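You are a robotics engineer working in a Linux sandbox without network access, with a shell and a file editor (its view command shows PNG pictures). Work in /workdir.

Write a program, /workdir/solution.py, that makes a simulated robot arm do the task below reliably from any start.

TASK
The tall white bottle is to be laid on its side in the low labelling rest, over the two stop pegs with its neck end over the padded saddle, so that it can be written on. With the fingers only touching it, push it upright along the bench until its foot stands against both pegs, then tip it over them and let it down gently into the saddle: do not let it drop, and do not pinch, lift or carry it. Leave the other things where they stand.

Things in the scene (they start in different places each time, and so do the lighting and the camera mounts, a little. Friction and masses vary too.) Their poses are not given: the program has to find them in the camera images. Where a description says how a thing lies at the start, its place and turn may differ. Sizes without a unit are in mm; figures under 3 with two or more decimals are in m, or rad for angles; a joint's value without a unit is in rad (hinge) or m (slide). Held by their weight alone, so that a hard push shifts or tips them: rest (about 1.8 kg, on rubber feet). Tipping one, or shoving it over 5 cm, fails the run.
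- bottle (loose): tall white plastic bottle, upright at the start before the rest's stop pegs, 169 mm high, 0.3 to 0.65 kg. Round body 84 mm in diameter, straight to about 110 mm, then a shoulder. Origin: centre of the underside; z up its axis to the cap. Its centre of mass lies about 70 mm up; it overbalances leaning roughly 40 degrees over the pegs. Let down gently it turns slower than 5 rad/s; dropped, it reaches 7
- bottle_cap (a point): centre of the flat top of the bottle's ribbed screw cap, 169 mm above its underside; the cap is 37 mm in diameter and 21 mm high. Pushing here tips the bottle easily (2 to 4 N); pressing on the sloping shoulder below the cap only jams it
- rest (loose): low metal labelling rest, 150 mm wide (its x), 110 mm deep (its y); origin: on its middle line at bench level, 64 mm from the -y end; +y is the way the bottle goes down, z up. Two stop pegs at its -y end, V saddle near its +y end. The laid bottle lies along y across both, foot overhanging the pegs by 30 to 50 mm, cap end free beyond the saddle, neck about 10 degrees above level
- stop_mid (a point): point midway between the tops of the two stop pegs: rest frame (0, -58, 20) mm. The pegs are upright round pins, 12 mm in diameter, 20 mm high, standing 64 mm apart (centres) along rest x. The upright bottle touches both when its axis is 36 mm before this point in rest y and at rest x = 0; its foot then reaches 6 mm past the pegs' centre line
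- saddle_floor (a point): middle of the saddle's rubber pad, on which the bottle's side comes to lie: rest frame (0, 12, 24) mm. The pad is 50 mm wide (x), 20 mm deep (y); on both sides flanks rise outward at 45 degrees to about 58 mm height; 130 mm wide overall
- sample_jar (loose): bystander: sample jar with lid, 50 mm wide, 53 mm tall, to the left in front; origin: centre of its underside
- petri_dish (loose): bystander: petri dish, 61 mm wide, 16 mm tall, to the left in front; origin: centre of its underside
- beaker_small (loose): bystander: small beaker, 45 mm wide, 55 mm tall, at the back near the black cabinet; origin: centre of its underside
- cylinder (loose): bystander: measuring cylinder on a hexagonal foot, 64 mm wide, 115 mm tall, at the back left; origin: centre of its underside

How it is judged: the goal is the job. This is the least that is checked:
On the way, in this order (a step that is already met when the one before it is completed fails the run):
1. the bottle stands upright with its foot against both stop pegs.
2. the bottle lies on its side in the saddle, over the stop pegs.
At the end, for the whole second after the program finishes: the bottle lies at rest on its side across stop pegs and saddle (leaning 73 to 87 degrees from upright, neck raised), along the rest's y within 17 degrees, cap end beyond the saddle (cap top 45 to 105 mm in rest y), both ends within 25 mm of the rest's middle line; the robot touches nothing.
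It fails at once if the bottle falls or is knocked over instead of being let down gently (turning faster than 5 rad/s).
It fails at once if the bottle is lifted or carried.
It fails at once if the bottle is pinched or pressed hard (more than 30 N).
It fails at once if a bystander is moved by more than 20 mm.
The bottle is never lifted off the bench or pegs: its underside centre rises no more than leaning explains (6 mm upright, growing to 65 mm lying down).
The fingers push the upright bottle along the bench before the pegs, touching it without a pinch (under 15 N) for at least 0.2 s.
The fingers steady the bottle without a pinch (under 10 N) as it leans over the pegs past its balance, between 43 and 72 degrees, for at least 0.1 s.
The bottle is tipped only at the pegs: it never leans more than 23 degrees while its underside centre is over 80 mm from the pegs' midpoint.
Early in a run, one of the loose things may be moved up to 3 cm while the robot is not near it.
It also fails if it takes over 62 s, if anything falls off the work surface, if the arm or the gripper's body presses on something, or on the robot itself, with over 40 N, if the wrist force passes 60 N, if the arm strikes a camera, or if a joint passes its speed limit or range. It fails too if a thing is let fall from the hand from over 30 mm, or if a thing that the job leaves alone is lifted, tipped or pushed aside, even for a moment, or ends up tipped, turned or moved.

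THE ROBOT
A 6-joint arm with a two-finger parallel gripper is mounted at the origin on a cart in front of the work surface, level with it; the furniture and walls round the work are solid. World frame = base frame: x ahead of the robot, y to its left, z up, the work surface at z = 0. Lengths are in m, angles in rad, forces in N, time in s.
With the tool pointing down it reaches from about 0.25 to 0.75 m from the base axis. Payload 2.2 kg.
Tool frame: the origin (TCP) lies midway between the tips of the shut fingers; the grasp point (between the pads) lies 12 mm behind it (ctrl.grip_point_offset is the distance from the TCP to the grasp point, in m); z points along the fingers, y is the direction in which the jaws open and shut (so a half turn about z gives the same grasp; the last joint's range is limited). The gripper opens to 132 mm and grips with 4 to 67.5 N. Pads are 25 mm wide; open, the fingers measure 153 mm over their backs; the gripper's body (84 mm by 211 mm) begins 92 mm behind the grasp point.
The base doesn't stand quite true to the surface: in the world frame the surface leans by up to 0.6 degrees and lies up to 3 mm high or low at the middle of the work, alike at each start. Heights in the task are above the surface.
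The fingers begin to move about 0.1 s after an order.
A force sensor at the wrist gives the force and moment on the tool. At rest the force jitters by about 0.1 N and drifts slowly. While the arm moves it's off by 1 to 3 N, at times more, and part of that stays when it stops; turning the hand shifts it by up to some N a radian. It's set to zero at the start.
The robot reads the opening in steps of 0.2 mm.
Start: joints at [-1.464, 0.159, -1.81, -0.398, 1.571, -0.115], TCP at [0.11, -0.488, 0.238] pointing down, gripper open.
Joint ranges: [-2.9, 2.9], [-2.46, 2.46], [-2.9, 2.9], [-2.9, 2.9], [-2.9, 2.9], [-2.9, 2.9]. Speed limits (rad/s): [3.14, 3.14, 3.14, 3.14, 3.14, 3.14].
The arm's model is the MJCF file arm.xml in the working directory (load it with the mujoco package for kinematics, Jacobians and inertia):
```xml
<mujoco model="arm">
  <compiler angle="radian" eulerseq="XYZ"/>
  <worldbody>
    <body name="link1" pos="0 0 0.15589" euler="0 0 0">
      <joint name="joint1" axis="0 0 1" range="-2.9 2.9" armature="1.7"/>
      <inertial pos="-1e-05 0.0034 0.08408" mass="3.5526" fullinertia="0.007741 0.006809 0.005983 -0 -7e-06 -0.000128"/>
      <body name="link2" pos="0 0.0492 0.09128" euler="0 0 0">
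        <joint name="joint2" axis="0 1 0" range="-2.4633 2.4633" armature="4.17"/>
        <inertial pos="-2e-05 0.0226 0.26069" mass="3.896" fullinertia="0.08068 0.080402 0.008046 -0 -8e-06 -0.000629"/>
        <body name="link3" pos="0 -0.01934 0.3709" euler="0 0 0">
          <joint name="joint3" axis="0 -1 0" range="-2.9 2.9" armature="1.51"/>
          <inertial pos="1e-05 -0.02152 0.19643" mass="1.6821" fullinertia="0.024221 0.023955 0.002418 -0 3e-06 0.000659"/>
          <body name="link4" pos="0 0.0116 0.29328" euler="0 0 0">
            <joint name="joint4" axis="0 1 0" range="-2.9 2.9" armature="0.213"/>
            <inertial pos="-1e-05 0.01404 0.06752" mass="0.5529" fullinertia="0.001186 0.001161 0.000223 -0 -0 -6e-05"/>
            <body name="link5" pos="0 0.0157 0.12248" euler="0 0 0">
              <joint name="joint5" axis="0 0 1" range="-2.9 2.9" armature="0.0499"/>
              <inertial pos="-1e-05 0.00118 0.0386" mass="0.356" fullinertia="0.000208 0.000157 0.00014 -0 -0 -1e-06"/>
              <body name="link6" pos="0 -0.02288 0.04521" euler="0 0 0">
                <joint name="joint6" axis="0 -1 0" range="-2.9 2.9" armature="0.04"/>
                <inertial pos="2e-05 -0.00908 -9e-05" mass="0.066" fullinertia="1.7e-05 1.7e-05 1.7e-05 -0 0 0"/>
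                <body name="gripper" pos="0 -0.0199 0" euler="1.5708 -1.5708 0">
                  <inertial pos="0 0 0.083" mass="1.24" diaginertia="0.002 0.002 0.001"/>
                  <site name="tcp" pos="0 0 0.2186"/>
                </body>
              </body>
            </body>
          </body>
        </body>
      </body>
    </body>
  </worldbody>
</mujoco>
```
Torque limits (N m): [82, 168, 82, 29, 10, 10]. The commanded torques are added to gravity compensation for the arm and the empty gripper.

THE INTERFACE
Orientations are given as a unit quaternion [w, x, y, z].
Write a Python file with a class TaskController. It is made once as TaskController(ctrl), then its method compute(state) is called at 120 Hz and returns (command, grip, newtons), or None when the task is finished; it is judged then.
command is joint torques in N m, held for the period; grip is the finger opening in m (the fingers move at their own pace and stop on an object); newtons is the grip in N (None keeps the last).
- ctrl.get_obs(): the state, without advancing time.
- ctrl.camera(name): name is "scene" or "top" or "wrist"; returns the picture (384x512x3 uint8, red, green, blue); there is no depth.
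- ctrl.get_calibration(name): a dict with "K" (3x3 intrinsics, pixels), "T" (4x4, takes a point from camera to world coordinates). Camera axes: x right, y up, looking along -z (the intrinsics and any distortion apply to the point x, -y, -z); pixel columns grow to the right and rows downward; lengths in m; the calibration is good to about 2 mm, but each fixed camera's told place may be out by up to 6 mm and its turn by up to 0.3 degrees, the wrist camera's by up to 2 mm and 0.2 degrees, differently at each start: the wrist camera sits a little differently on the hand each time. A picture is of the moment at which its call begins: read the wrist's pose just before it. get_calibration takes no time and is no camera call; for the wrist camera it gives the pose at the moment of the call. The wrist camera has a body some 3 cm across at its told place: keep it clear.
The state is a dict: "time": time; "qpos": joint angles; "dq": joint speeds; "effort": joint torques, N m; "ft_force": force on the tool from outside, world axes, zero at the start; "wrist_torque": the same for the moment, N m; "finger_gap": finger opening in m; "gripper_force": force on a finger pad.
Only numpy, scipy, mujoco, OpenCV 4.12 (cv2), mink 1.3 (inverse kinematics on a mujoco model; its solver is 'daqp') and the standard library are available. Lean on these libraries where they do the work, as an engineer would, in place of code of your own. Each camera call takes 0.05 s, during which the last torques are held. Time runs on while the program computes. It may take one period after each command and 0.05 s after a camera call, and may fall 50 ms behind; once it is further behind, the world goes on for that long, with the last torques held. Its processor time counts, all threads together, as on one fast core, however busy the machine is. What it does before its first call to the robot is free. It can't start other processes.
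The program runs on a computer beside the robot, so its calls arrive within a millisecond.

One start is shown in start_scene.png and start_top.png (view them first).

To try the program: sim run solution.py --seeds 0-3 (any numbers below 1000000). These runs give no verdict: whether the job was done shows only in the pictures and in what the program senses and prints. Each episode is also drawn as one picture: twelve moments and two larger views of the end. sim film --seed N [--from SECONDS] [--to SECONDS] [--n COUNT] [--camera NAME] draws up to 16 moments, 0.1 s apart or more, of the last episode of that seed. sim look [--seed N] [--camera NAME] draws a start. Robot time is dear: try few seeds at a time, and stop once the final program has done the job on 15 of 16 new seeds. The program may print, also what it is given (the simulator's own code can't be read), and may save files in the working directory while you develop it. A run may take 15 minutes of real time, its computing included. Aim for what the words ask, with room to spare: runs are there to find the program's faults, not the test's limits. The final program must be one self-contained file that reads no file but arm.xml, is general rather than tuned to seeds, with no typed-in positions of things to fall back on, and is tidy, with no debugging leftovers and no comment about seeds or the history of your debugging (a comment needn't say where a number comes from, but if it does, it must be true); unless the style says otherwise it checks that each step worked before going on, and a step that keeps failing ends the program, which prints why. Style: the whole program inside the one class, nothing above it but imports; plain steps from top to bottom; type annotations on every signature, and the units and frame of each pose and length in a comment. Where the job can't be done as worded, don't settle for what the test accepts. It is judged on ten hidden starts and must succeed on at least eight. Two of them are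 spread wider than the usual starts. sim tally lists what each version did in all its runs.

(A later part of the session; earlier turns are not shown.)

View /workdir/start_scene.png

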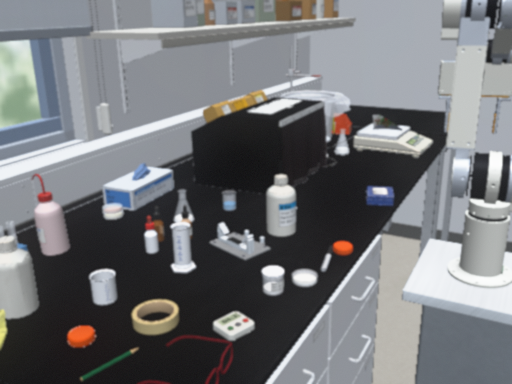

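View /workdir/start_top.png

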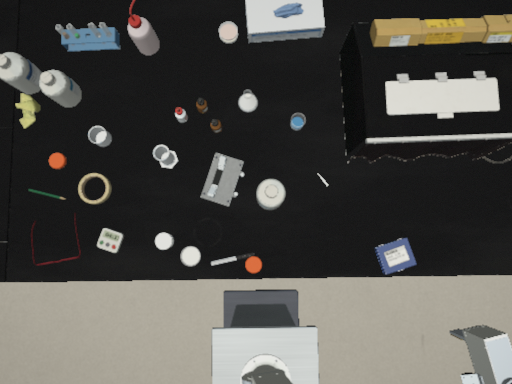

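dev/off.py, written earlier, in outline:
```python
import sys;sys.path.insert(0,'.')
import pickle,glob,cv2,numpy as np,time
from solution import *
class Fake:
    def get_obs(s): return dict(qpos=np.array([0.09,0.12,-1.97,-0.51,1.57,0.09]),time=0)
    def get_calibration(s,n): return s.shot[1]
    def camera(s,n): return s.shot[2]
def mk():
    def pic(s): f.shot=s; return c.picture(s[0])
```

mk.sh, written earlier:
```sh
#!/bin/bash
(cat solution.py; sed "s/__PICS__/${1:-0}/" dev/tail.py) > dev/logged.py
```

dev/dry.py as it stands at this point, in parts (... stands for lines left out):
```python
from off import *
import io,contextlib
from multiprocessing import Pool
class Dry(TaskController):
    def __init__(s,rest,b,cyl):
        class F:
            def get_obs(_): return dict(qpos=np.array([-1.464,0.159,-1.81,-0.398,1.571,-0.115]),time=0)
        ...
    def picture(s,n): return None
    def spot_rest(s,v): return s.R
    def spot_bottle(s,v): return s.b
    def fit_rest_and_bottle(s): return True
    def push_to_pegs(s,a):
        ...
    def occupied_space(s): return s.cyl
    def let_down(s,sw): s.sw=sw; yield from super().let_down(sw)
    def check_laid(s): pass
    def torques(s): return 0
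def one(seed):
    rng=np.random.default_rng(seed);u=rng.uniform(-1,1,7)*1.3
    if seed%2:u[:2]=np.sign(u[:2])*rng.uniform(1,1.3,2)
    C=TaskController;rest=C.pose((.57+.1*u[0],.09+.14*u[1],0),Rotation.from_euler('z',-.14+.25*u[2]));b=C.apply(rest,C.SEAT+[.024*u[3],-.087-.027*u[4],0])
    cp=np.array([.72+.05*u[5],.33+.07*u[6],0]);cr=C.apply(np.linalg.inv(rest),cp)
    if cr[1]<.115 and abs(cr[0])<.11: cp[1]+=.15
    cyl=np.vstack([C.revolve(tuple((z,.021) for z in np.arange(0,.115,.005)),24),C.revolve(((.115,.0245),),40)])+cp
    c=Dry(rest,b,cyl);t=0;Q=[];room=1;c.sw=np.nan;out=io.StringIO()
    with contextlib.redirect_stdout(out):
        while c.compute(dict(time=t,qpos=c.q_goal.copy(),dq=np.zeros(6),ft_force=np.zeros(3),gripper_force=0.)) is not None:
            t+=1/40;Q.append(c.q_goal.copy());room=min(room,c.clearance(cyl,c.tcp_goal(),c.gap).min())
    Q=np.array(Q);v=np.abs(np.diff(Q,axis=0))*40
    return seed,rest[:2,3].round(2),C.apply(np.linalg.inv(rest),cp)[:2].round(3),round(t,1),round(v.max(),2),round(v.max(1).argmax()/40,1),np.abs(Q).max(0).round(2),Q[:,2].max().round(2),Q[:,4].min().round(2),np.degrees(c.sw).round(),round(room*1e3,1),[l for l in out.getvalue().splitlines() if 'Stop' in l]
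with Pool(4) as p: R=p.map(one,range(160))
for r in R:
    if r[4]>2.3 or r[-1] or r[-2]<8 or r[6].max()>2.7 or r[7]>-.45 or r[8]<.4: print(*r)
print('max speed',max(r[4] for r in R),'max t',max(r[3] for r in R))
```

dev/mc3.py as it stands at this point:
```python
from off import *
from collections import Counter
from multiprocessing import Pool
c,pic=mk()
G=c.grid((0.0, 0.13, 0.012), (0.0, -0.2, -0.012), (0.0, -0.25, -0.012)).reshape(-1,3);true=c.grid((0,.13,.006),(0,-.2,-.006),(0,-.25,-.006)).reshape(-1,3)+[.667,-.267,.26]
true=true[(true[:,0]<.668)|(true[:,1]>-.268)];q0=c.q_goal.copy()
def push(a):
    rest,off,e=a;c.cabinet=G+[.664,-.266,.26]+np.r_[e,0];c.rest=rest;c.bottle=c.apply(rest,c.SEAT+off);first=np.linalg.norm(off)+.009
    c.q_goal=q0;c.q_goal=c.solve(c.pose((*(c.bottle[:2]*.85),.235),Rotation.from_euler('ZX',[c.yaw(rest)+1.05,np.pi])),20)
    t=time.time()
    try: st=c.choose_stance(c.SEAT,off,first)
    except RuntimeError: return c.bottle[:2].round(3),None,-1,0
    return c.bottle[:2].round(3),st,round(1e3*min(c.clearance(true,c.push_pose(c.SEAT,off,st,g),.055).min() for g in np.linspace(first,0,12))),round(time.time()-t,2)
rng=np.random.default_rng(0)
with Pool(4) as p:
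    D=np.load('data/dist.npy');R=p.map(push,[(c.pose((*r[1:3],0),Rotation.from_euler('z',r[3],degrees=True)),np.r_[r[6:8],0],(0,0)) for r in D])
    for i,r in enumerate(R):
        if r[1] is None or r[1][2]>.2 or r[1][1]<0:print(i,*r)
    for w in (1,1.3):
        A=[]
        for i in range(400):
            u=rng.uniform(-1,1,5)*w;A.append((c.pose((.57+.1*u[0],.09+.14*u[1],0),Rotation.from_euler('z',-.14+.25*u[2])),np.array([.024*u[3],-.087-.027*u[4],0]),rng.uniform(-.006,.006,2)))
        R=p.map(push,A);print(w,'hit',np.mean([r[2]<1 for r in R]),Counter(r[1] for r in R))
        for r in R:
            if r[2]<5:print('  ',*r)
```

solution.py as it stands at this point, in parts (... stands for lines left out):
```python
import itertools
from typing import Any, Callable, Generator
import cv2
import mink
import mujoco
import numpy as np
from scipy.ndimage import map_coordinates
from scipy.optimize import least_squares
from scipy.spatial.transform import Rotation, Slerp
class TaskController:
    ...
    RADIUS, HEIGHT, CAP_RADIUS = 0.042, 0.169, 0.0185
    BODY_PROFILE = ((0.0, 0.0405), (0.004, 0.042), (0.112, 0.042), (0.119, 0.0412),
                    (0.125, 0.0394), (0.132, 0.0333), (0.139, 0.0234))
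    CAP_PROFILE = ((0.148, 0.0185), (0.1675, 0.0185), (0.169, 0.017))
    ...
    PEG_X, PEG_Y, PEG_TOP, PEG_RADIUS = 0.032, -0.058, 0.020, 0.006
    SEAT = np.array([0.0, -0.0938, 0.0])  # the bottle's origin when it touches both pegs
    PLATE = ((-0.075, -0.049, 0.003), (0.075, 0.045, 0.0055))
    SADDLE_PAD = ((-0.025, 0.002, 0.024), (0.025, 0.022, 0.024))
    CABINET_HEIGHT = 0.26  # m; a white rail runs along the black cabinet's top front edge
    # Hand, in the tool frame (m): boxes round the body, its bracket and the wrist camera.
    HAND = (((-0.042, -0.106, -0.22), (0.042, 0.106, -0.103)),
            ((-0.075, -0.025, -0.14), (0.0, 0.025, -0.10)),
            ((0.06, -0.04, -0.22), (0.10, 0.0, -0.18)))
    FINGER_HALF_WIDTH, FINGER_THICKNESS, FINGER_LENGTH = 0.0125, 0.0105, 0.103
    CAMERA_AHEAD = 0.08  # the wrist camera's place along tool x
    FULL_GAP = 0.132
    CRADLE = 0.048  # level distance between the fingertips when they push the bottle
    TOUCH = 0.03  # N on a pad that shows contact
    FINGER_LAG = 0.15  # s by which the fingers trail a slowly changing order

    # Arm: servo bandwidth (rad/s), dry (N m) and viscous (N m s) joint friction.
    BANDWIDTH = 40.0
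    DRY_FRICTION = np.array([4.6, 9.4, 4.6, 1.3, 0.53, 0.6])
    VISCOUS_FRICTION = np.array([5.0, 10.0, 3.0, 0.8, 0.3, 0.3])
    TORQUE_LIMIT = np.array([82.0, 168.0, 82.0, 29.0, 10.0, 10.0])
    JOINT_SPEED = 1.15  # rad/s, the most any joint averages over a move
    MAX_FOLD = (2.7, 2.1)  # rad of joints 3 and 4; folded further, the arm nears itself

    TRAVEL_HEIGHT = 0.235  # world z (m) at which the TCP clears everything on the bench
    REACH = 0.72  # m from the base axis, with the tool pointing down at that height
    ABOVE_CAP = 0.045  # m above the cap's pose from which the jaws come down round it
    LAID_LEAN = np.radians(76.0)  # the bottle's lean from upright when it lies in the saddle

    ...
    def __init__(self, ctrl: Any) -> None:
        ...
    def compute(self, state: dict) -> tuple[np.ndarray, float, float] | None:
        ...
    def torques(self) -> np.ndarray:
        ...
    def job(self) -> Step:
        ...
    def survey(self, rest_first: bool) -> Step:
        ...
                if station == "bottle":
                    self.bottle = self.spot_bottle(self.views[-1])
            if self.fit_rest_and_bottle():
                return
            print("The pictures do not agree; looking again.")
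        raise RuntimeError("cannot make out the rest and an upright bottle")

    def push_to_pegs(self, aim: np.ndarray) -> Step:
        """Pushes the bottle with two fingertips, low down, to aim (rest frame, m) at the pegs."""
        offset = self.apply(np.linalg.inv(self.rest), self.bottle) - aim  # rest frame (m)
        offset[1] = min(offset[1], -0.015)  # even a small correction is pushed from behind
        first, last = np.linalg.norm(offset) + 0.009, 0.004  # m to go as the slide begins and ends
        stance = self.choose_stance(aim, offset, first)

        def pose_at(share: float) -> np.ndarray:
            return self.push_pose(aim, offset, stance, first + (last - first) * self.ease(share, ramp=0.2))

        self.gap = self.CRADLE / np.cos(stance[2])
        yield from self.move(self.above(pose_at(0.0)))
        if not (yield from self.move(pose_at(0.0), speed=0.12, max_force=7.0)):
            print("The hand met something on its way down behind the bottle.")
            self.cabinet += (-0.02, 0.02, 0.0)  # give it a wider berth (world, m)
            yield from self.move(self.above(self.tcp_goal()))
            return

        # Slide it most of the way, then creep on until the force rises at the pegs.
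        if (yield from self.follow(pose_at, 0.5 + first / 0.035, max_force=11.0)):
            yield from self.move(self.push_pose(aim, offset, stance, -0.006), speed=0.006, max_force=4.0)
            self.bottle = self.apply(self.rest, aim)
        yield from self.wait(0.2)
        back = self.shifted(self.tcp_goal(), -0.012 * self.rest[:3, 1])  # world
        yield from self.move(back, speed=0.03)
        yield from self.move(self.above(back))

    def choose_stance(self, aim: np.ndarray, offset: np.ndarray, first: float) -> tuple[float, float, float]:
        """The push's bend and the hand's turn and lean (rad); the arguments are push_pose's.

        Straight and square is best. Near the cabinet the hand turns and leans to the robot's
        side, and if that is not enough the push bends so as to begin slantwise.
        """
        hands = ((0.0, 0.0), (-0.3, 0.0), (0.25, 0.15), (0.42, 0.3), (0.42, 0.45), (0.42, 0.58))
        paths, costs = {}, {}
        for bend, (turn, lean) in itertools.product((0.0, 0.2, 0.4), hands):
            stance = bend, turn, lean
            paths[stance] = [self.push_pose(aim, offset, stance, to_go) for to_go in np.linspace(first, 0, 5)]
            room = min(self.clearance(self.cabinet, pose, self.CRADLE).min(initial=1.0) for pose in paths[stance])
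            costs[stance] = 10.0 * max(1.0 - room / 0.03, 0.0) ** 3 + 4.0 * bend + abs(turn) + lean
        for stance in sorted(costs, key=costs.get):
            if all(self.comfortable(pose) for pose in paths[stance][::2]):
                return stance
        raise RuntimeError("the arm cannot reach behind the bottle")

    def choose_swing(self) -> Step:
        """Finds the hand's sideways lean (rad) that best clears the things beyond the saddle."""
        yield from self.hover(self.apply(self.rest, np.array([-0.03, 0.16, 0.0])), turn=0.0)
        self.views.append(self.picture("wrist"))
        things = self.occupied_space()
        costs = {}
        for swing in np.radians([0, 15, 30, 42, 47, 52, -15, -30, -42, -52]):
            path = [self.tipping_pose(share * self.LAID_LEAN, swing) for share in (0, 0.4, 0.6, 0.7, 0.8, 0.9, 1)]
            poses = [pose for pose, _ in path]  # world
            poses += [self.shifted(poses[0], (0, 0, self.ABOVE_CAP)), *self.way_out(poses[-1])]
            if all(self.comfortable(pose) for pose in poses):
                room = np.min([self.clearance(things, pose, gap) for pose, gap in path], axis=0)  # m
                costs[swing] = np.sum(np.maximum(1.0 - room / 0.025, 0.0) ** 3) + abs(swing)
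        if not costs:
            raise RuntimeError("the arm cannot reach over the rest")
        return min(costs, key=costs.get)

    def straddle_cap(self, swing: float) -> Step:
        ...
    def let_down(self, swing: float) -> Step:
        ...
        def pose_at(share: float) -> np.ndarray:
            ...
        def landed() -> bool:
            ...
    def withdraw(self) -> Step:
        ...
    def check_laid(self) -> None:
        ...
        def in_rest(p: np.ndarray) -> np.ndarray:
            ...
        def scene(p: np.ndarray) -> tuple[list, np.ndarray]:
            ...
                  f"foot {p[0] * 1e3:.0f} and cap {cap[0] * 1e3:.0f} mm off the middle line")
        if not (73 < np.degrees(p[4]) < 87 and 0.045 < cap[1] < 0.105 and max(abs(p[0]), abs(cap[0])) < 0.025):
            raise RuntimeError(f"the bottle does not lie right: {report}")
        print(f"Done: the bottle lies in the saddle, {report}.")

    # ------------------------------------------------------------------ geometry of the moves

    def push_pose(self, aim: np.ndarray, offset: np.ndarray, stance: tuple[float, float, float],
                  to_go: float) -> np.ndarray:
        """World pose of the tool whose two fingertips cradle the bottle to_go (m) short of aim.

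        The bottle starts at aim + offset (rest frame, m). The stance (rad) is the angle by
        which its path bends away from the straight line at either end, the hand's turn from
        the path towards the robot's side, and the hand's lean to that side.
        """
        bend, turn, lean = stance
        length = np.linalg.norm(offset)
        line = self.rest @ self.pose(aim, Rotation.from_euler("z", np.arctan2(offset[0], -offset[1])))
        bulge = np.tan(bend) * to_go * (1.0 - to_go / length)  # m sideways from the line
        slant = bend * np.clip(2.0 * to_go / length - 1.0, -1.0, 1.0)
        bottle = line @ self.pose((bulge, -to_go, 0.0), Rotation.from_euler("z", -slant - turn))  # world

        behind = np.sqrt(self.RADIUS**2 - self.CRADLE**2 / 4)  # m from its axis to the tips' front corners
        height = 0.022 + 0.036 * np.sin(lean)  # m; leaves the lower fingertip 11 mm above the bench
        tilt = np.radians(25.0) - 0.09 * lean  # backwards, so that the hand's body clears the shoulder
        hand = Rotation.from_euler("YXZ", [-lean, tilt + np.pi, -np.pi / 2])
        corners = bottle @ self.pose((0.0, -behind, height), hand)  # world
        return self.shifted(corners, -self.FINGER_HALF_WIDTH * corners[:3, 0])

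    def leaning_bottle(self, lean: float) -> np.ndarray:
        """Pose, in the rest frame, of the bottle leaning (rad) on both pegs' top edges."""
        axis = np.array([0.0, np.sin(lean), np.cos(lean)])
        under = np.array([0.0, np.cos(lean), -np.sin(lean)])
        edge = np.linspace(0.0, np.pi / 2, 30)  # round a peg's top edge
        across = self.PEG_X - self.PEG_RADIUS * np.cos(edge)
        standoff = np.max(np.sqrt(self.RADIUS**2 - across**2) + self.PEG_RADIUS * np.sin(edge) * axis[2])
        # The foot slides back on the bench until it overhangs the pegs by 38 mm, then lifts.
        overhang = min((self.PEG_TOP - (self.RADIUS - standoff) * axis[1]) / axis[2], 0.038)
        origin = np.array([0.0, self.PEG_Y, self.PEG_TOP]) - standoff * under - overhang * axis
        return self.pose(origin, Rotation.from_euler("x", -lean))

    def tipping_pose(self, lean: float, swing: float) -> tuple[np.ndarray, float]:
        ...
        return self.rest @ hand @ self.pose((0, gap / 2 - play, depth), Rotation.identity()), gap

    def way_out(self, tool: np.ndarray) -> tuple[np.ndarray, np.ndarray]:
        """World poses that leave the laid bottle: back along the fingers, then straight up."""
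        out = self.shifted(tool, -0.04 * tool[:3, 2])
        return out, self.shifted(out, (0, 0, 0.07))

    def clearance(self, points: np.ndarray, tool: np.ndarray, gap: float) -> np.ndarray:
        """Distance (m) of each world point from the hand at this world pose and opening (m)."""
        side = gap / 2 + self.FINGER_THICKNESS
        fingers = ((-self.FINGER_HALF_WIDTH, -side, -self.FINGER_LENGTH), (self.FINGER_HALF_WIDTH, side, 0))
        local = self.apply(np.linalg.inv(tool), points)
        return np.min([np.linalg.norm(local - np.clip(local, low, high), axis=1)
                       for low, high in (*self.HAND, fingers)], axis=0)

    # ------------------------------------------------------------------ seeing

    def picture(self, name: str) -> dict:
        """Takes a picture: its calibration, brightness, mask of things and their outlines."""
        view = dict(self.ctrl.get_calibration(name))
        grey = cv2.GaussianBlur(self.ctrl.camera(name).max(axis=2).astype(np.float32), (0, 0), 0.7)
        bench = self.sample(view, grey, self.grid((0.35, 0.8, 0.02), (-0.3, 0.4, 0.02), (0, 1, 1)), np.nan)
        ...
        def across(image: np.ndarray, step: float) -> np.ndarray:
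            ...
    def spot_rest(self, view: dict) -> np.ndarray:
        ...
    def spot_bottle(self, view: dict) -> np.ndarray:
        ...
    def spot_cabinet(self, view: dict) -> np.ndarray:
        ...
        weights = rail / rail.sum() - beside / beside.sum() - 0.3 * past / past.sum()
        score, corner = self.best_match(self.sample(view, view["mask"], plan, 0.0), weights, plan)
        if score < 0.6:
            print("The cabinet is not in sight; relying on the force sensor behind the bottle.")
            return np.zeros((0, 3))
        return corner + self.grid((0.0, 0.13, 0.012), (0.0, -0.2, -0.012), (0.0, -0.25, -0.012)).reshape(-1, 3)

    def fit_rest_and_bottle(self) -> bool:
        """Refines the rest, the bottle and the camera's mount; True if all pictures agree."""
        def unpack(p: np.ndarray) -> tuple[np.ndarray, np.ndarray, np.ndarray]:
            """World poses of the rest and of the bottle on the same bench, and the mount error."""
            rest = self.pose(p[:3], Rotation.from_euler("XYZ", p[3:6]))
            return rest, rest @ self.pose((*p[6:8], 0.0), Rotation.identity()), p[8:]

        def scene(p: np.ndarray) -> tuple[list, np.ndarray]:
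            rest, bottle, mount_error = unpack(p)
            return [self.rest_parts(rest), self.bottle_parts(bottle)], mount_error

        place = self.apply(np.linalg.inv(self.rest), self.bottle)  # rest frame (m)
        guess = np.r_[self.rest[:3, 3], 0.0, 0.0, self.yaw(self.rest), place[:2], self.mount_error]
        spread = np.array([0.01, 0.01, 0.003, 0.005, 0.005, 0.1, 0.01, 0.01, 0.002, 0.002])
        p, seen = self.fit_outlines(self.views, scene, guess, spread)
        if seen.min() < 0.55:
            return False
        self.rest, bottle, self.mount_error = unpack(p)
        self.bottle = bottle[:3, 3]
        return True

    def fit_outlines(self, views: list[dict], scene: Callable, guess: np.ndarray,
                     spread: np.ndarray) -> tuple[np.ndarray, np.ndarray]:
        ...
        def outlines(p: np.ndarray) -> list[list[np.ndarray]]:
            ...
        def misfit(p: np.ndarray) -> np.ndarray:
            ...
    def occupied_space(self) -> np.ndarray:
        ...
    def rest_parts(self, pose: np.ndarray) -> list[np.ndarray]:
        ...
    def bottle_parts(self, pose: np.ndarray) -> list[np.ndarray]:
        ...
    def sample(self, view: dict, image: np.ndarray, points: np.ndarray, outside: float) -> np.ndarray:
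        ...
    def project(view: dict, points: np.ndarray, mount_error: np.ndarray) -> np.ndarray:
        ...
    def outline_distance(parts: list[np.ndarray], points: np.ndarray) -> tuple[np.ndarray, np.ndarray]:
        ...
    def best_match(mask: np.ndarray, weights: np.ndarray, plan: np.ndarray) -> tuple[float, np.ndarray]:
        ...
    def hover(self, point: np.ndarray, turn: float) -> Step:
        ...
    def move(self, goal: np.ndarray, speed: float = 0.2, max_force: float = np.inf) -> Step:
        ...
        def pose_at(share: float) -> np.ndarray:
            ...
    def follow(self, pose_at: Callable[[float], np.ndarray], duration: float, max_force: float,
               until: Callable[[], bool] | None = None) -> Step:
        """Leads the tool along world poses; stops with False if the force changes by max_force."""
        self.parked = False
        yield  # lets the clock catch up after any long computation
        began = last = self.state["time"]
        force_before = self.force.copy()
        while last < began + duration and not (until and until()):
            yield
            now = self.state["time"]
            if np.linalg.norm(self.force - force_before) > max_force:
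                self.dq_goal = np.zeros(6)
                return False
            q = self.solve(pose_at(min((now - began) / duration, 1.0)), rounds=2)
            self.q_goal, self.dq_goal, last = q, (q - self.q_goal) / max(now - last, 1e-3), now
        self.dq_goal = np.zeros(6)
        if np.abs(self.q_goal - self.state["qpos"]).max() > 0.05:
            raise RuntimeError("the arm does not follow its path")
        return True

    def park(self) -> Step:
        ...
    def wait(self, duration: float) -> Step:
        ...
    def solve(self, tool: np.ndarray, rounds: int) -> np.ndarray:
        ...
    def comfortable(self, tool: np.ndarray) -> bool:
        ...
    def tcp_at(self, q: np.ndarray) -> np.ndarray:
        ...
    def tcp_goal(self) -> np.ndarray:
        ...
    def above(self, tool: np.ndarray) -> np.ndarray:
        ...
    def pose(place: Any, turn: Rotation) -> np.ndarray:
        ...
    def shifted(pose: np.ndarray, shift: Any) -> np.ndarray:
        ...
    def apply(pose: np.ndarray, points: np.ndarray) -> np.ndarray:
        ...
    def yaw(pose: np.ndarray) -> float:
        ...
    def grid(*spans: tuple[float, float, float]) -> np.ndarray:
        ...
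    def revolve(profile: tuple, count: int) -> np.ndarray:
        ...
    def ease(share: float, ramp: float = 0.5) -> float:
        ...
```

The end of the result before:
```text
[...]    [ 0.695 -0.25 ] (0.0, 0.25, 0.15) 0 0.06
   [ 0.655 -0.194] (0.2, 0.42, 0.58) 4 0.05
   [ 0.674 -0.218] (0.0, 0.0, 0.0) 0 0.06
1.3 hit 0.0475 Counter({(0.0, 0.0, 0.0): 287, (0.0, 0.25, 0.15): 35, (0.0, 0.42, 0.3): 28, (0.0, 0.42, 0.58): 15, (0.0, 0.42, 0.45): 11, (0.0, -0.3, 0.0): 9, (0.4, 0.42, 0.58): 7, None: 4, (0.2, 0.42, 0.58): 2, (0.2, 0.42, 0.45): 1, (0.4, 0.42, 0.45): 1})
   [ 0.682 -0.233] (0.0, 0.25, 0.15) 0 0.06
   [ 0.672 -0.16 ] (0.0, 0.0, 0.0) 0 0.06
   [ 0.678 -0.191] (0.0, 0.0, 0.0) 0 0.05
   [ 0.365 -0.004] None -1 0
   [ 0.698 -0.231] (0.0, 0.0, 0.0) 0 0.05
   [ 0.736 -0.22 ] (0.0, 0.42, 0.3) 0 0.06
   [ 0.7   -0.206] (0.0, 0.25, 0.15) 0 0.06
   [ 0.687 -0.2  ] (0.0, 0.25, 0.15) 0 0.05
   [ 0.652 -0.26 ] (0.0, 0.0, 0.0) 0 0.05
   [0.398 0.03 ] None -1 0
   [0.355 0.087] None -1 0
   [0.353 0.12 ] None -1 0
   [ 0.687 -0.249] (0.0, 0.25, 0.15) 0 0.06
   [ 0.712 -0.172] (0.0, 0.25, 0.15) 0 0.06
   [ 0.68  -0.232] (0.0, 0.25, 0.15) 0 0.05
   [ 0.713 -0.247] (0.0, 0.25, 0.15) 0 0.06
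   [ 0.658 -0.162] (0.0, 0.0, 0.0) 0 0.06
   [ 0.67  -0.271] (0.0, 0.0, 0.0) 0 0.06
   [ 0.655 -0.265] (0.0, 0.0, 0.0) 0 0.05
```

```bash
cd /workdir; python - <<'E'
s=open('solution.py').read()
def rep(a,b):
    global s
    assert s.count(a)==1,(s.count(a),a); s=s.replace(a,b)
def between(a,b,new):
    global s
    i=s.index(a);j=s.index(b,i);s=s[:i]+new+s[j:]
rep("hands = ((0.0, 0.0), (-0.3, 0.0), (0.25","hands = ((0.0, 0.0), (-0.3, -0.3), (0.25")
rep("4.0 * bend + abs(turn) + lean","4.0 * bend + abs(turn) + abs(lean)")
rep("0.036 * np.sin(lean)","0.036 * np.sin(abs(lean))")
rep("0.09 * lean ","0.09 * abs(lean) ")
rep("MAX_FOLD = (2.7, 2.1)","MAX_FOLD = (2.7, 2.25)")
between("    def clearance(","    # ------------------------------------------------------------------ seeing",'''    def clearance(self, points: np.ndarray, tool: np.ndarray, gap: float) -> np.ndarray:
        """Signed distance (m) of world points from the hand at this world pose and opening (m)."""
        side = gap / 2 + self.FINGER_THICKNESS
        fingers = ((-self.FINGER_HALF_WIDTH, -side, -self.FINGER_LENGTH), (self.FINGER_HALF_WIDTH, side, 0))
        local = self.apply(np.linalg.inv(tool), points)  # tool frame (m)
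        outside = np.array([np.maximum(low - local, local - high) for low, high in (*self.HAND, fingers)])
        distance = np.linalg.norm(np.maximum(outside, 0.0), axis=2) + np.minimum(outside.max(axis=2), 0.0)
        return distance.min(axis=0)

''')
rep('''        side, and if that is not enough the push bends so as to begin slantwise.
''','''        side, and if that is not enough the push bends so as to begin slantwise. Close to the
        robot, where the arm would fold up, the hand turns and leans the other way.
''')
open('solution.py','w').write(s)
E
OMP_NUM_THREADS=1 python dev/mc3.py | grep -v "0.0, 0.42, 0.[34]"; OMP_NUM_THREADS=1 python dev/dry.py; dev/mk.sh 0; sim run dev/logged.py --seeds 41;  sim run dev/logged.py --seeds 13
```

```text
35 [ 0.621 -0.192] (0.0, 0.42, 0.58) 36 0.12
41 [ 0.695 -0.147] (0.4, 0.42, 0.58) 0 0.11
69 [ 0.64  -0.133] (0.0, 0.42, 0.58) 38 0.11
   [ 0.695 -0.25 ] (0.2, 0.42, 0.58) -32 0.11
   [ 0.655 -0.194] (0.2, 0.42, 0.58) 4 0.12
   [ 0.674 -0.218] (0.2, 0.42, 0.58) -12 0.12
   [ 0.682 -0.233] (0.0, 0.42, 0.58) -22 0.13
   [ 0.672 -0.16 ] (0.4, 0.42, 0.58) -10 0.12
   [ 0.678 -0.191] (0.2, 0.42, 0.58) -5 0.12
   [ 0.698 -0.231] (0.2, 0.42, 0.58) -24 0.12
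   [ 0.736 -0.22 ] (0.0, 0.42, 0.58) -42 0.12
   [ 0.7   -0.206] (0.2, 0.42, 0.58) -36 0.12
   [ 0.687 -0.2  ] (0.2, 0.42, 0.58) -29 0.12
   [ 0.652 -0.26 ] (0.0, 0.42, 0.58) 0 0.12
   [ 0.687 -0.249] (0.0, 0.42, 0.58) -19 0.12
   [ 0.712 -0.172] (0.4, 0.42, 0.58) -19 0.12
   [ 0.68  -0.232] (0.2, 0.42, 0.58) -28 0.12
   [ 0.713 -0.247] (0.0, 0.42, 0.58) -41 0.12
   [ 0.658 -0.162] (0.4, 0.42, 0.58) -5 0.11
   [ 0.67  -0.271] (0.0, 0.42, 0.58) -11 0.11
   [ 0.655 -0.265] (0.0, 0.42, 0.58) -1 0.12
seed 41: stopped at 22.09 s: joint 3 passed its speed limit (22.09 s, 0.55 s of it while the program computed)
  peaks (forces smoothed over 0.04 s; joint_speed as a share of its limit): {'wrist_N': 15.77, 'joint_speed': 1.1}
  printed:
    [0.2] spot [0.658 0.046] 0.1 [ 0.684  -0.1443]
    [4.5] spot [0.664 0.043] 0.03 [ 0.6886 -0.1443]
    [6.1] fit [ 0.662   0.0418  0.002  -0.001  -0.0008  0.0545  0.0141 -0.1877 -0.0001 -0.0012] [1.03 1.13 0.92 1.18 1.19 1.15]
    [6.1] push from [ 0.0141 -0.0939 -0.    ]
    [15.1] pushed ((0.4, 0.42, 0.58), 'cab', array([[ 0.661, -0.263,  0.26 ]]), np.float64(0.003))
    [19.2] fit [ 0.6619  0.0417  0.0023 -0.0016 -0.0025  0.0537  0.0284 -0.1047 -0.0001 -0.0013] [1.   0.94 0.73 0.81 0.99 1.15]
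    Pushed: gaps to the pegs 28.3 and -1.2 mm.
    [19.2] push from [ 0.0284 -0.0109  0.    ]
seed 41 drawn, picture: /workdir/pics/film_10_41.png
1 run
seed 13: ran (40.76 s, 0.61 s of it while the program computed)
  peaks (forces smoothed over 0.04 s; joint_speed as a share of its limit): {'wrist_N': 5.64, 'joint_speed': 0.41}
  printed:
    [0.2] spot [0.628 0.238] -0.24 [0.5699 0.0876]
    [5.0] spot [0.619 0.232] -0.24 [0.5609 0.0816]
    [6.6] fit [ 0.6173  0.234   0.0026  0.005   0.0004 -0.2565 -0.017  -0.1587 -0.0013 -0.0016] [1.02 1.16 0.94 1.17 1.15 1.13]
    [6.6] push from [-0.017  -0.0649  0.    ]
    [14.5] creep ended False short by 0.0008
    [17.0] pushed ((0.0, 0.0, 0.0), 'cab', array([[ 0.676, -0.263,  0.26 ]]), np.float64(0.175))
    [20.6] fit [ 0.6172  0.2341  0.0023  0.0016 -0.0007 -0.2566  0.0004 -0.0939 -0.0014 -0.0016] [1.09 0.87 0.8  0.87 0.87 0.94]
    Pushed: gaps to the pegs 0.4 and -0.1 mm.
    [25.8] swing 14.999999999999998 voxels 3398 room 0.0252
    Tipped: the front finger bore the cap for 100% of the let-down.
    [39.4] fit [-0.0005 -0.1008  0.0432 -0.0046  1.3412] [0.5  0.53]
    Done: the bottle lies in the saddle, lean 76.8 deg, cap at rest y 64 mm, foot -0 and cap 0 mm off the middle line.
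    saved r_617_234
seed 13 drawn, picture: /workdir/pics/film_11_13.png
1 run
multiprocessing.pool.RemoteTraceback: 
"""
Traceback (most recent call last):
  File "/workdir/dev/dry.py", line 28, in one
    while c.compute(dict(time=t,qpos=c.q_goal.copy(),dq=np.zeros(6),ft_force=np.zeros(3),gripper_force=0.)) is not None:
          ~~~~~~~~~^^^^^^^^^^^^^^^^^^^^^^^^^^^^^^^^^^^^^^^^^^^^^^^^^^^^^^^^^^^^^^^^^^^^^^^^^^^^^^^^^^^^^^^^
  File "/workdir/solution.py", line 91, in compute
    next(self.steps)
    ~~~~^^^^^^^^^^^^
  File "/workdir/solution.py", line 121, in job
    self.cabinet = self.spot_cabinet(top)
                   ~~~~~~~~~~~~~~~~~^^^^^
  File "/workdir/solution.py", line 458, in spot_cabinet
    score, corner = self.best_match(self.sample(view, view["mask"], plan, 0.0), weights, plan)
                                                      ~~~~^^^^^^^^
TypeError: 'NoneType' object is not subscriptable
"""

The above exception was the direct cause of the following exception:

Traceback (most recent call last):
  File "/workdir/dev/dry.py", line 32, in <module>
    with Pool(4) as p: R=p.map(one,range(160))
                         ~~~~~^^^^^^^^^^^^^^^^
TypeError: 'NoneType' object is not subscriptable
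```

```bash
cd /workdir; sim film --seed 41 --from 8.5 --to 14 --n 12 --camera top; sim film --seed 41 --from 19.8 --to 22.1 --n 8
```

View /workdir/pics/film_10_41.png

View /workdir/pics/part_4_41.png

```text
picture: /workdir/pics/part_4_41.png
picture: /workdir/pics/part_5_41.png
```

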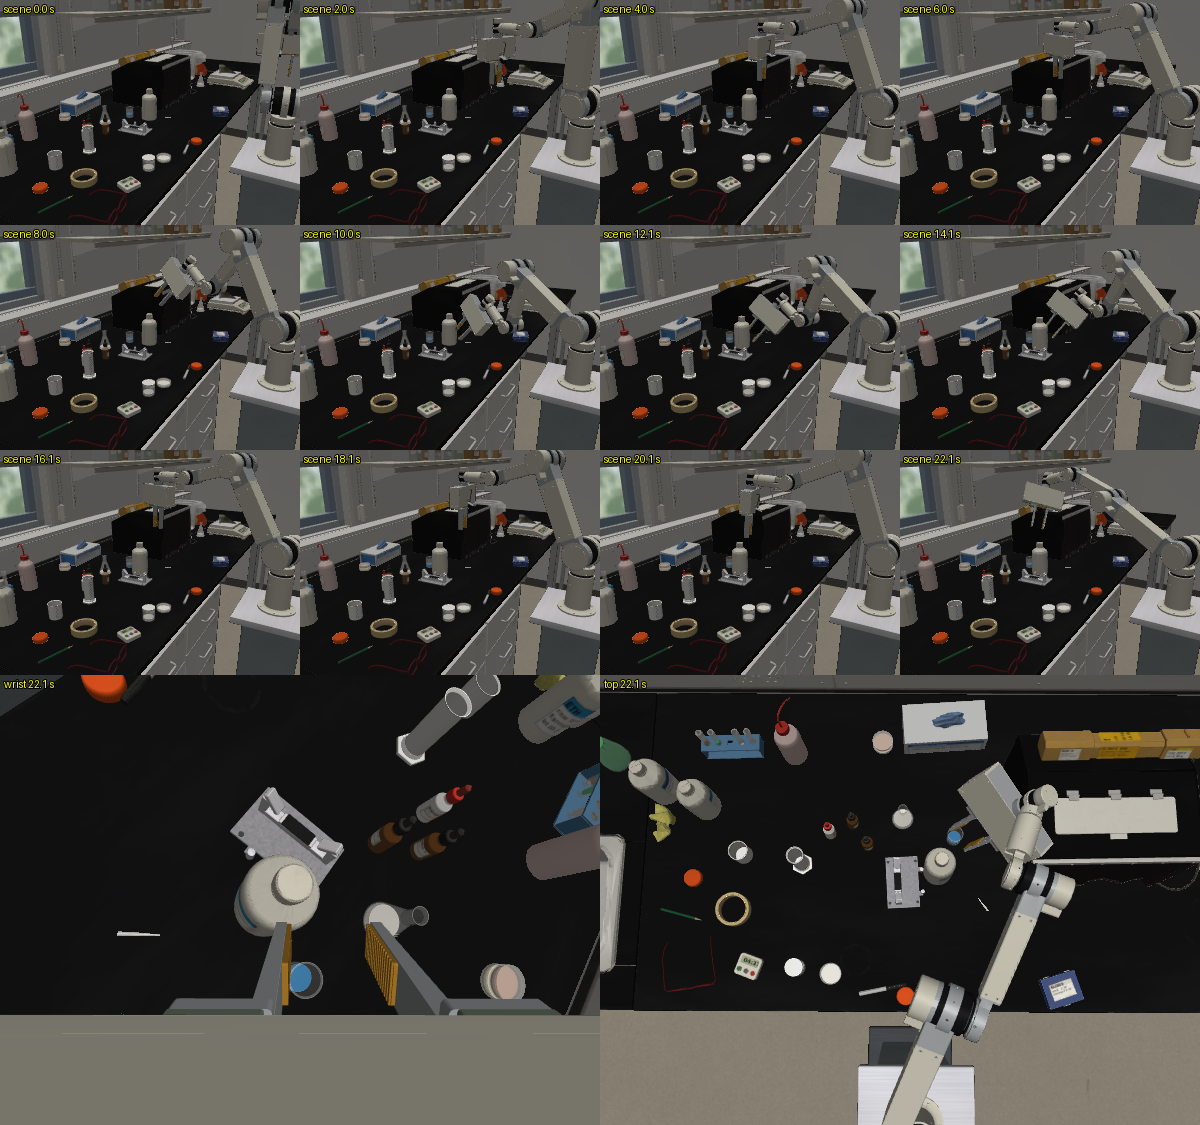

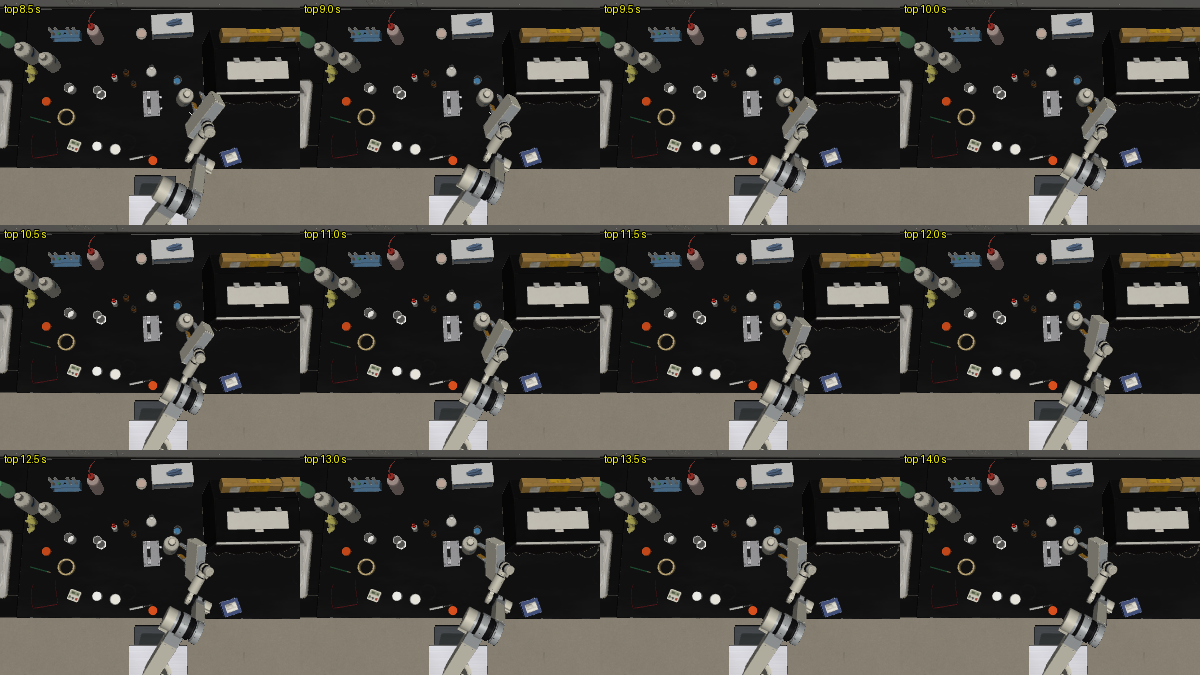

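```bash
cd /workdir; python - <<'E'
s=open('solution.py').read()
def rep(a,b):
    global s
    assert s.count(a)==1,(s.count(a),a); s=s.replace(a,b)
def between(a,b,new):
    global s
    i=s.index(a);j=s.index(b,i);s=s[:i]+new+s[j:]
between("    def push_to_pegs","    def choose_swing",'''    def push_to_pegs(self, aim: np.ndarray) -> Step:
        """Pushes the bottle low down, in a straight line, to aim (rest frame, m) at the pegs."""
        x, y, _ = self.apply(np.linalg.inv(self.rest), self.bottle) - aim  # rest frame (m)
        y = min(y, -0.015)  # even a small correction is pushed from behind
        line = self.rest @ self.pose(aim, Rotation.from_euler("z", np.arctan2(x, -y)))  # world; y runs to aim
        start, near, beyond = (self.shifted(line, -to_go * line[:3, 1])  # world poses for the bottle
                               for to_go in (np.hypot(x, y) + 0.009, 0.004, -0.007))
        tool, self.gap = self.choose_stance(start, beyond)
        yield from self.move(self.above(start @ tool))
        if not (yield from self.move(start @ tool, speed=0.12, max_force=7.0)):
            print("The hand met something on its way down behind the bottle.")
            self.cabinet += (-0.02, 0.02, 0.0)  # give it a wider berth (world, m)
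            yield from self.move(self.above(self.tcp_goal()))
            return

        # Slide it most of the way, then creep on until the force rises at the pegs.
        if (yield from self.move(near @ tool, speed=0.035, max_force=11.0)):
            yield from self.move(beyond @ tool, speed=0.006, max_force=4.0)
            self.bottle = line[:3, 3]
        yield from self.wait(0.2)
        back = self.shifted(self.tcp_goal(), -0.012 * line[:3, 1])  # world
        yield from self.move(back, speed=0.03)
        yield from self.move(self.above(back))

    def choose_stance(self, start: np.ndarray, end: np.ndarray) -> tuple[np.ndarray, float]:
        """Tool pose (bottle frame) and opening (m) for a push between world poses of the bottle.

        Square behind it is best. Near the cabinet the hand turns and leans to the robot's
        side, or stands astride the bottle; near the robot it leans away to unfold the arm.
        """
        stances = [self.cradling(0.0, 0.0), self.cradling(0.25, 0.15), self.cradling(0.42, 0.3),
                   self.cradling(-0.3, -0.3), self.cradling(0.42, 0.45), self.astride(), self.cradling(0.42, 0.58)]
        room = [min(self.clearance(self.cabinet, start @ tool, gap).min(initial=1.0), 0.02) for tool, gap in stances]
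        for index in np.argsort(-np.array(room), kind="stable"):  # any room over 20 mm is as good
            tool, gap = stances[index]
            poses = (start @ tool, end @ tool, self.above(start @ tool), self.above(end @ tool))  # world
            if all(self.comfortable(pose) for pose in poses):
                return tool, gap
        raise RuntimeError("the arm cannot reach behind the bottle")

''')
between("    def push_pose(","    def leaning_bottle",'''    def cradling(self, turn: float, lean: float) -> tuple[np.ndarray, float]:
        """Tool pose (bottle frame, pushed along y) and opening (m) for two fingertips to push it.

        The hand is turned round the bottle and leant sideways (rad), both towards -x.
        """
        spread = 0.048  # m, level, between the two tips
        behind = np.sqrt(self.RADIUS**2 - spread**2 / 4)  # m from the axis to the tips' front corners
        height = 0.022 + 0.036 * np.sin(abs(lean))  # m; leaves the lower tip 11 mm above the bench
        tilt = np.radians(25.0) - 0.09 * abs(lean)  # backwards, so that the hand's body clears the shoulder
        hand = Rotation.from_euler("YXZ", [-lean, tilt + np.pi, -np.pi / 2])
        corners = self.pose((0, 0, 0), Rotation.from_euler("z", -turn)) @ self.pose((0, -behind, height), hand)
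        return self.shifted(corners, -self.FINGER_HALF_WIDTH * corners[:3, 0]), spread / np.cos(lean)

    def astride(self) -> tuple[np.ndarray, float]:
        """Tool pose (bottle frame, pushed along y) and opening (m) for the rear pad alone to push it.

        The open jaws reach in from the -x side, so the hand needs little room behind the bottle.
        """
        gap = 0.11
        hand = Rotation.from_euler("YX", [np.radians(-38.0), np.pi])
        return self.pose((0.003, gap / 2 - self.RADIUS, 0.043), hand), gap

''')
rep('''    CRADLE = 0.048  # level distance between the fingertips when they push the bottle
''','')
rep('''            self.q_goal, self.dq_goal, last = q, (q - self.q_goal) / max(now - last, 1e-3), now
''','''            period = max(now - last, 1e-3)
            self.dq_goal = np.clip((q - self.q_goal) / period, -2 * self.JOINT_SPEED, 2 * self.JOINT_SPEED)
            self.q_goal, last = self.q_goal + self.dq_goal * period, now
''')
rep("JOINT_SPEED = 1.15  # rad/s, the most any joint averages over a move","JOINT_SPEED = 1.15  # rad/s, the most any joint averages over a move; it never passes twice this")
open('solution.py','w').write(s)
t=open('dev/tail.py').read()
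i=t.index("    def choose_stance");j=t.index("    def move(")
t=t[:i]+"    def choose_stance(s,a,e):\n        r=super().choose_stance(a,e); s.lastpush=('gap',round(r[1],4),'room',s.clearance(s.cabinet,a@r[0],r[1]).min(initial=1).round(3)); return r\n"+t[j:]
open('dev/tail.py','w').write(t)
d=open('dev/dry.py').read()
d=d.replace("    def fit_rest","    def spot_cabinet(s,v): return CAB.copy()\n    def fit_rest").replace("class Dry","CAB=TaskController.grid((0,.13,.012),(0,-.2,-.012),(0,-.25,-.012)).reshape(-1,3)+[.667,-.267,.26]\nSURF=CAB[(CAB[:,0]<.668)|(CAB[:,1]>-.268)|(CAB[:,2]>.259)]\nclass Dry")
d=d.replace("room=min(room,c.clearance(cyl,c.tcp_goal(),c.gap).min())","room=min(room,c.clearance(cyl,c.tcp_goal(),c.gap).min());rc=min(rc,c.clearance(SURF,c.tcp_goal(),c.gap).min()) if t<17 else rc").replace("room=1;","room=rc=1;")
d=d.replace("np.degrees(c.sw).round(),","np.degrees(c.sw).round(),b[:2].round(3),round(rc*1e3),").replace("r[-2]<8 or","r[-2]<5 or r[-3]<8 or").replace("r[6].max()>2.7","r[6].max()>2.8")
open('dev/dry.py','w').write(d)
E
cat > dev/mc3.py <<'E'
from off import *
from collections import Counter
from multiprocessing import Pool
c,pic=mk()
G=c.grid((0.0, 0.13, 0.012), (0.0, -0.2, -0.012), (0.0, -0.25, -0.012)).reshape(-1,3);true=c.grid((0,.13,.006),(0,-.2,-.006),(0,-.25,-.006)).reshape(-1,3)+[.667,-.267,.26]
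true=true[(true[:,0]<.668)|(true[:,1]>-.268)];q0=c.q_goal.copy()
def push(a):
    rest,off,e=a;c.cabinet=G+[.664,-.266,.26]+np.r_[e,0];c.rest=rest;c.bottle=c.apply(rest,c.SEAT+off);first=np.linalg.norm(off)+.009
    c.q_goal=q0;c.q_goal=c.solve(c.pose((*(c.bottle[:2]*.85),.235),Rotation.from_euler('ZX',[c.yaw(rest)+1.05,np.pi])),20)
    line=rest@c.pose(c.SEAT,Rotation.from_euler('z',np.arctan2(off[0],-off[1])));at=lambda g:c.shifted(line,-g*line[:3,1])
    try: T,gap=c.choose_stance(at(first),at(-.007))
    except RuntimeError: return c.bottle[:2].round(3),None,-1
    return c.bottle[:2].round(3),round(gap*1e3,1),round(1e3*min(c.clearance(true,at(g)@T,gap).min() for g in np.linspace(first,0,6)))
zz=np.arange(0,.147,.001);pr=np.array(c.BODY_PROFILE+((.147,.017),));B=np.vstack([c.revolve(tuple(zip(zz,np.interp(zz,*pr.T))),120),c.revolve(tuple((z,.0185) for z in np.arange(.148,.1691,.001)),120)])
for T,g in (c.cradling(0,0),c.cradling(.42,.3),c.cradling(-.3,-.3),c.astride()):
    print([round(1e3*min(np.linalg.norm(p-np.clip(p,a,b),axis=1).min() for p in [c.apply(np.linalg.inv(c.shifted(T,(0,0,z))),B) for z in np.arange(0,.2,.01)]),1) for a,b in c.HAND])
rng=np.random.default_rng(0)
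with Pool(4) as p:
    D=np.load('data/dist.npy');R=p.map(push,[(c.pose((*r[1:3],0),Rotation.from_euler('z',r[3],degrees=True)),np.r_[r[6:8],0],(0,0)) for r in D])
    for i,r in enumerate(R):
        if r[1] is None or r[1]>52:print(i,*r)
    for w in (1,1.3):
        A=[]
        for i in range(400):
            u=rng.uniform(-1,1,5)*w;A.append((c.pose((.57+.1*u[0],.09+.14*u[1],0),Rotation.from_euler('z',-.14+.25*u[2])),np.array([.024*u[3],-.087-.027*u[4],0]),rng.uniform(-.006,.006,2)))
        R=p.map(push,A);print(w,'hit',np.mean([r[2]<1 for r in R]),Counter(r[1] for r in R))
        for r in R:
            if r[2]<5:print('  ',*r)
E
export OMP_NUM_THREADS=1; python dev/mc3.py; python dev/dry.py; dev/mk.sh 0; sim run dev/logged.py --seeds 41
```

```text
[np.float64(12.2), np.float64(46.1), np.float64(53.5)]
[np.float64(17.8), np.float64(44.7), np.float64(70.7)]
[np.float64(17.8), np.float64(44.7), np.float64(65.3)]
[np.float64(8.8), np.float64(17.6), np.float64(68.3)]
9 [ 0.604 -0.106] 53.3 31
35 [ 0.621 -0.192] 110.0 37
37 [ 0.609 -0.211] 53.3 34
41 [ 0.695 -0.147] 110.0 11
46 [ 0.605 -0.172] 53.3 29
64 [ 0.623 -0.18 ] 53.3 27
69 [ 0.64  -0.133] 110.0 68
1 hit 0.005 Counter({np.float64(48.0): 282, np.float64(48.5): 53, np.float64(50.2): 36, 110.0: 18, np.float64(53.3): 11})
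   [ 0.695 -0.25 ] 110.0 -16
   [ 0.572 -0.211] 48.0 4
   [ 0.674 -0.218] 110.0 -12
1.3 hit 0.04 Counter({np.float64(48.0): 283, np.float64(50.2): 35, np.float64(48.5): 32, 110.0: 32, np.float64(53.3): 13, np.float64(57.4): 5})
   [ 0.682 -0.233] 110.0 -12
   [ 0.595 -0.28 ] 48.5 -5
   [ 0.58  -0.228] 48.0 -5
   [ 0.672 -0.16 ] 110.0 -5
   [ 0.698 -0.231] 110.0 -12
   [ 0.736 -0.22 ] 110.0 -42
   [ 0.7   -0.206] 110.0 -20
   [ 0.687 -0.2  ] 110.0 -14
   [ 0.652 -0.26 ] 57.4 0
   [ 0.687 -0.249] 110.0 -12
   [ 0.712 -0.172] 110.0 -16
   [ 0.68  -0.232] 110.0 -12
   [ 0.713 -0.247] 110.0 -21
   [ 0.658 -0.162] 110.0 -3
   [ 0.67  -0.271] 57.4 -12
   [ 0.551 -0.264] 48.0 4
   [ 0.655 -0.265] 57.4 -2
1 [0.68 0.25] [-0.024  0.137] 41.0 1.4 25.1 [1.46 1.13 2.19 1.95 2.01 1.79] -0.87 0.45 52.0 [0.648 0.087] 167 3.8 []
9 [ 0.7  -0.05] [0.044 0.451] 40.2 1.48 6.9 [1.46 1.08 1.99 1.88 1.94 1.42] -1.02 0.8 0.0 [ 0.701 -0.248] -12 198.3 []
10 [ 0.69 -0.02] [0.012 0.381] 40.1 1.39 7.0 [1.46 1.07 2.01 1.93 1.79 1.52] -1.05 0.78 0.0 [ 0.68  -0.199] -1 140.2 []
15 [0.68 0.25] [-0.035  0.116] 40.6 1.45 39.4 [1.46 1.16 2.19 2.05 1.99 1.24] -0.87 0.49 52.0 [0.608 0.076] 143 -6.1 []
17 [ 0.69 -0.08] [-0.024  0.397] 39.1 1.29 4.8 [1.46 1.06 1.97 1.96 1.96 1.57] -1.08 0.8 0.0 [ 0.664 -0.24 ] -2 152.9 []
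27 [ 0.68 -0.06] [-0.039  0.312] 39.8 1.36 39.0 [1.46 1.05 2.01 1.39 2.   1.6 ] -0.69 0.89 0.0 [ 0.586 -0.254] 5 91.0 []
31 [ 0.68 -0.09] [-0.025  0.339] 39.7 1.36 6.3 [1.46 1.06 1.97 1.82 2.09 1.83] -1.04 0.78 0.0 [ 0.668 -0.284] -8 110.2 []
37 [0.67 0.24] [-0.035  0.181] 40.5 1.43 24.6 [1.46 1.09 2.19 1.97 2.01 1.56] -0.87 0.45 52.0 [0.615 0.079] 140 4.3 []
46 [ 0.68 -0.06] [-0.128  0.398] 39.8 1.37 18.3 [1.46 0.97 2.   1.57 2.01 1.67] -0.89 0.85 0.0 [ 0.623 -0.269] 0 172.1 []
51 [ 0.69 -0.07] [-0.142  0.431] 39.3 1.31 38.5 [1.46 1.04 1.99 1.31 2.   1.59] -0.75 0.85 0.0 [ 0.616 -0.255] -16 203.2 []
56 [ 0.63 -0.09] [0.131 0.419] 39.1 1.62 17.2 [1.46 1.02 1.99 1.8  2.1  1.73] -1.06 0.78 0.0 [ 0.674 -0.265] -12 189.4 []
57 [ 0.69 -0.06] [0.015 0.379] 39.5 1.45 6.8 [1.46 1.08 1.98 1.88 1.86 1.58] -0.92 0.78 0.0 [ 0.696 -0.236] -12 139.0 []
59 [0.7  0.23] [-0.081  0.135] 39.1 1.36 38.4 [1.46 1.18 2.17 1.31 1.99 1.24] -0.55 0.69 30.0 [0.632 0.09 ] 147 -4.0 []
72 [ 0.66 -0.09] [-0.098  0.423] 39.2 1.3 5.1 [1.46 0.92 2.   0.89 2.01 1.84] -1.0 0.85 0.0 [ 0.574 -0.268] -15 181.8 []
79 [ 0.68 -0.05] [0.041 0.378] 39.5 1.35 7.0 [1.46 1.08 1.98 1.93 1.75 1.62] -0.99 0.78 0.0 [ 0.673 -0.209] -12 138.0 []
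80 [ 0.63 -0.09] [-0.14   0.421] 39.4 1.35 17.8 [1.46 0.91 2.03 0.8  1.99 2.01] -0.96 0.89 0.0 [ 0.557 -0.257] 0 195.0 []
93 [0.68 0.26] [-0.046  0.148] 41.2 1.45 39.9 [1.46 1.18 2.19 2.06 2.01 1.6 ] -0.87 0.52 52.0 [0.647 0.073] 136 -7.2 []
95 [0.69 0.26] [-0.026  0.155] 40.2 1.42 39.2 [1.46 1.16 2.19 1.95 2.   1.33] -0.87 0.46 52.0 [0.632 0.1  ] 155 3.4 []
97 [ 0.67 -0.06] [0.041 0.317] 38.7 1.52 16.9 [1.46 1.03 2.   1.82 2.06 1.38] -1.13 0.81 0.0 [ 0.681 -0.226] -12 95.2 []
101 [ 0.68 -0.09] [0.116 0.483] 39.0 1.53 6.6 [1.46 1.07 1.96 1.83 1.97 1.58] -0.94 0.78 0.0 [ 0.694 -0.257] -12 237.9 []
105 [0.69 0.26] [-0.06   0.131] 39.8 1.37 39.1 [1.46 1.22 2.19 1.28 2.   1.36] -0.44 0.7 30.0 [0.619 0.096] 152 -6.1 []
106 [ 0.7  -0.08] [-0.162  0.34 ] 40.4 1.39 6.5 [1.46 1.12 1.99 1.66 1.95 1.48] -0.54 0.88 0.0 [ 0.613 -0.274] 3 154.5 []
107 [ 0.7  -0.06] [-0.086  0.363] 39.7 1.46 6.9 [1.46 1.07 1.99 1.91 1.9  1.36] -0.95 0.81 0.0 [ 0.689 -0.238] -12 133.2 []
117 [ 0.68 -0.06] [-0.018  0.423] 39.7 1.29 6.4 [1.46 1.05 1.99 1.97 1.99 1.64] -1.13 0.8 0.0 [ 0.66  -0.238] 0 174.3 []
121 [ 0.68 -0.06] [0.103 0.373] 39.7 1.52 6.8 [1.46 1.07 1.98 1.86 1.96 1.57] -0.96 0.78 0.0 [ 0.7   -0.246] -12 144.8 []
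123 [ 0.68 -0.08] [-0.077  0.492] 38.1 1.29 4.8 [1.46 0.99 1.99 1.45 1.96 1.38] -0.85 0.85 0.0 [ 0.61  -0.228] -1 237.8 []
125 [ 0.7  -0.06] [-0.035  0.448] 38.6 1.33 16.9 [1.46 0.99 1.99 1.72 1.84 1.29] -0.88 0.83 0.0 [ 0.645 -0.209] 5 195.9 []
133 [0.7  0.25] [-0.041  0.129] 41.1 1.44 39.9 [1.46 1.19 2.18 2.01 2.01 1.63] -0.87 0.5 52.0 [0.658 0.07 ] 136 -6.5 []
135 [ 0.69 -0.09] [0.053 0.488] 38.4 1.33 16.9 [1.46 1.18 1.96 1.05 2.24 2.42] -0.85 0.78 0.0 [ 0.735 -0.243] -42 232.0 []
137 [ 0.68 -0.05] [-0.038  0.395] 39.5 1.35 6.4 [1.46 1.04 2.   1.96 2.04 1.72] -1.0 0.82 0.0 [ 0.655 -0.23 ] 3 151.1 []
144 [ 0.65 -0.07] [-0.111  0.468] 38.2 1.29 4.7 [1.46 0.87 2.02 1.   2.01 1.71] -1.11 0.84 0.0 [ 0.577 -0.224] -8 223.0 []
145 [ 0.69 -0.06] [0.085 0.343] 40.6 1.46 6.9 [1.46 1.09 1.97 1.88 1.88 1.61] -0.87 0.78 0.0 [ 0.696 -0.269] -12 119.1 []
159 [0.7  0.24] [-0.035  0.181] 41.7 1.45 40.5 [1.46 1.19 2.17 2.03 2.01 1.54] -0.87 0.51 52.0 [0.635 0.03 ] 87 4.3 []
max speed 1.62 max t 41.8
seed 41: ran (42.76 s, 0.95 s of it while the program computed)
  peaks (forces smoothed over 0.04 s; joint_speed as a share of its limit): {'wrist_N': 10.86, 'joint_speed': 0.5}
  printed:
    [0.2] spot [0.658 0.046] 0.1 [ 0.684  -0.1443]
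    [4.5] spot [0.664 0.043] 0.03 [ 0.6886 -0.1443]
    [6.1] fit [ 0.662   0.0418  0.002  -0.001  -0.0008  0.0545  0.0141 -0.1877 -0.0001 -0.0012] [1.03 1.13 0.92 1.18 1.19 1.15]
    [6.1] push from [ 0.0141 -0.0939 -0.    ]
    [15.3] pushed ('gap', 0.11, 'room', np.float64(0.009))
    [19.8] fit [ 0.662   0.0416  0.0025 -0.0075  0.0006  0.0538  0.0118 -0.1006 -0.     -0.0012] [0.93 0.83 0.72 0.74 1.01 1.11]
    Pushed: gaps to the pegs 13.1 and -0.9 mm.
    [19.8] push from [ 0.0118 -0.0068 -0.    ]
    [26.5] pushed ('gap', 0.11, 'room', np.float64(0.034))
    [30.4] fit [ 0.6619  0.0416  0.0019 -0.0032  0.0006  0.0543  0.0093 -0.0991 -0.0002 -0.0014] [1.14 0.93 0.85 0.93 0.99 1.1 ]
    Pushed: gaps to the pegs 10.3 and -1.0 mm.
    [30.4] push from [ 0.0093 -0.0053  0.    ]
    [37.1] pushed ('gap', 0.11, 'room', np.float64(0.05))
    [41.2] fit [ 0.6619  0.0415  0.0022 -0.0041  0.0007  0.0552  0.0072 -0.0977 -0.0001 -0.0014] [1.12 0.89 0.82 0.91 0.98 1.09]
    Pushed: gaps to the pegs 7.8 and -1.2 mm.
    Stopped at 41.2 s: three pushes did not bring the bottle against both pegs
    saved r_662_42
seed 41 drawn, picture: /workdir/pics/film_12_41.png
1 run
```

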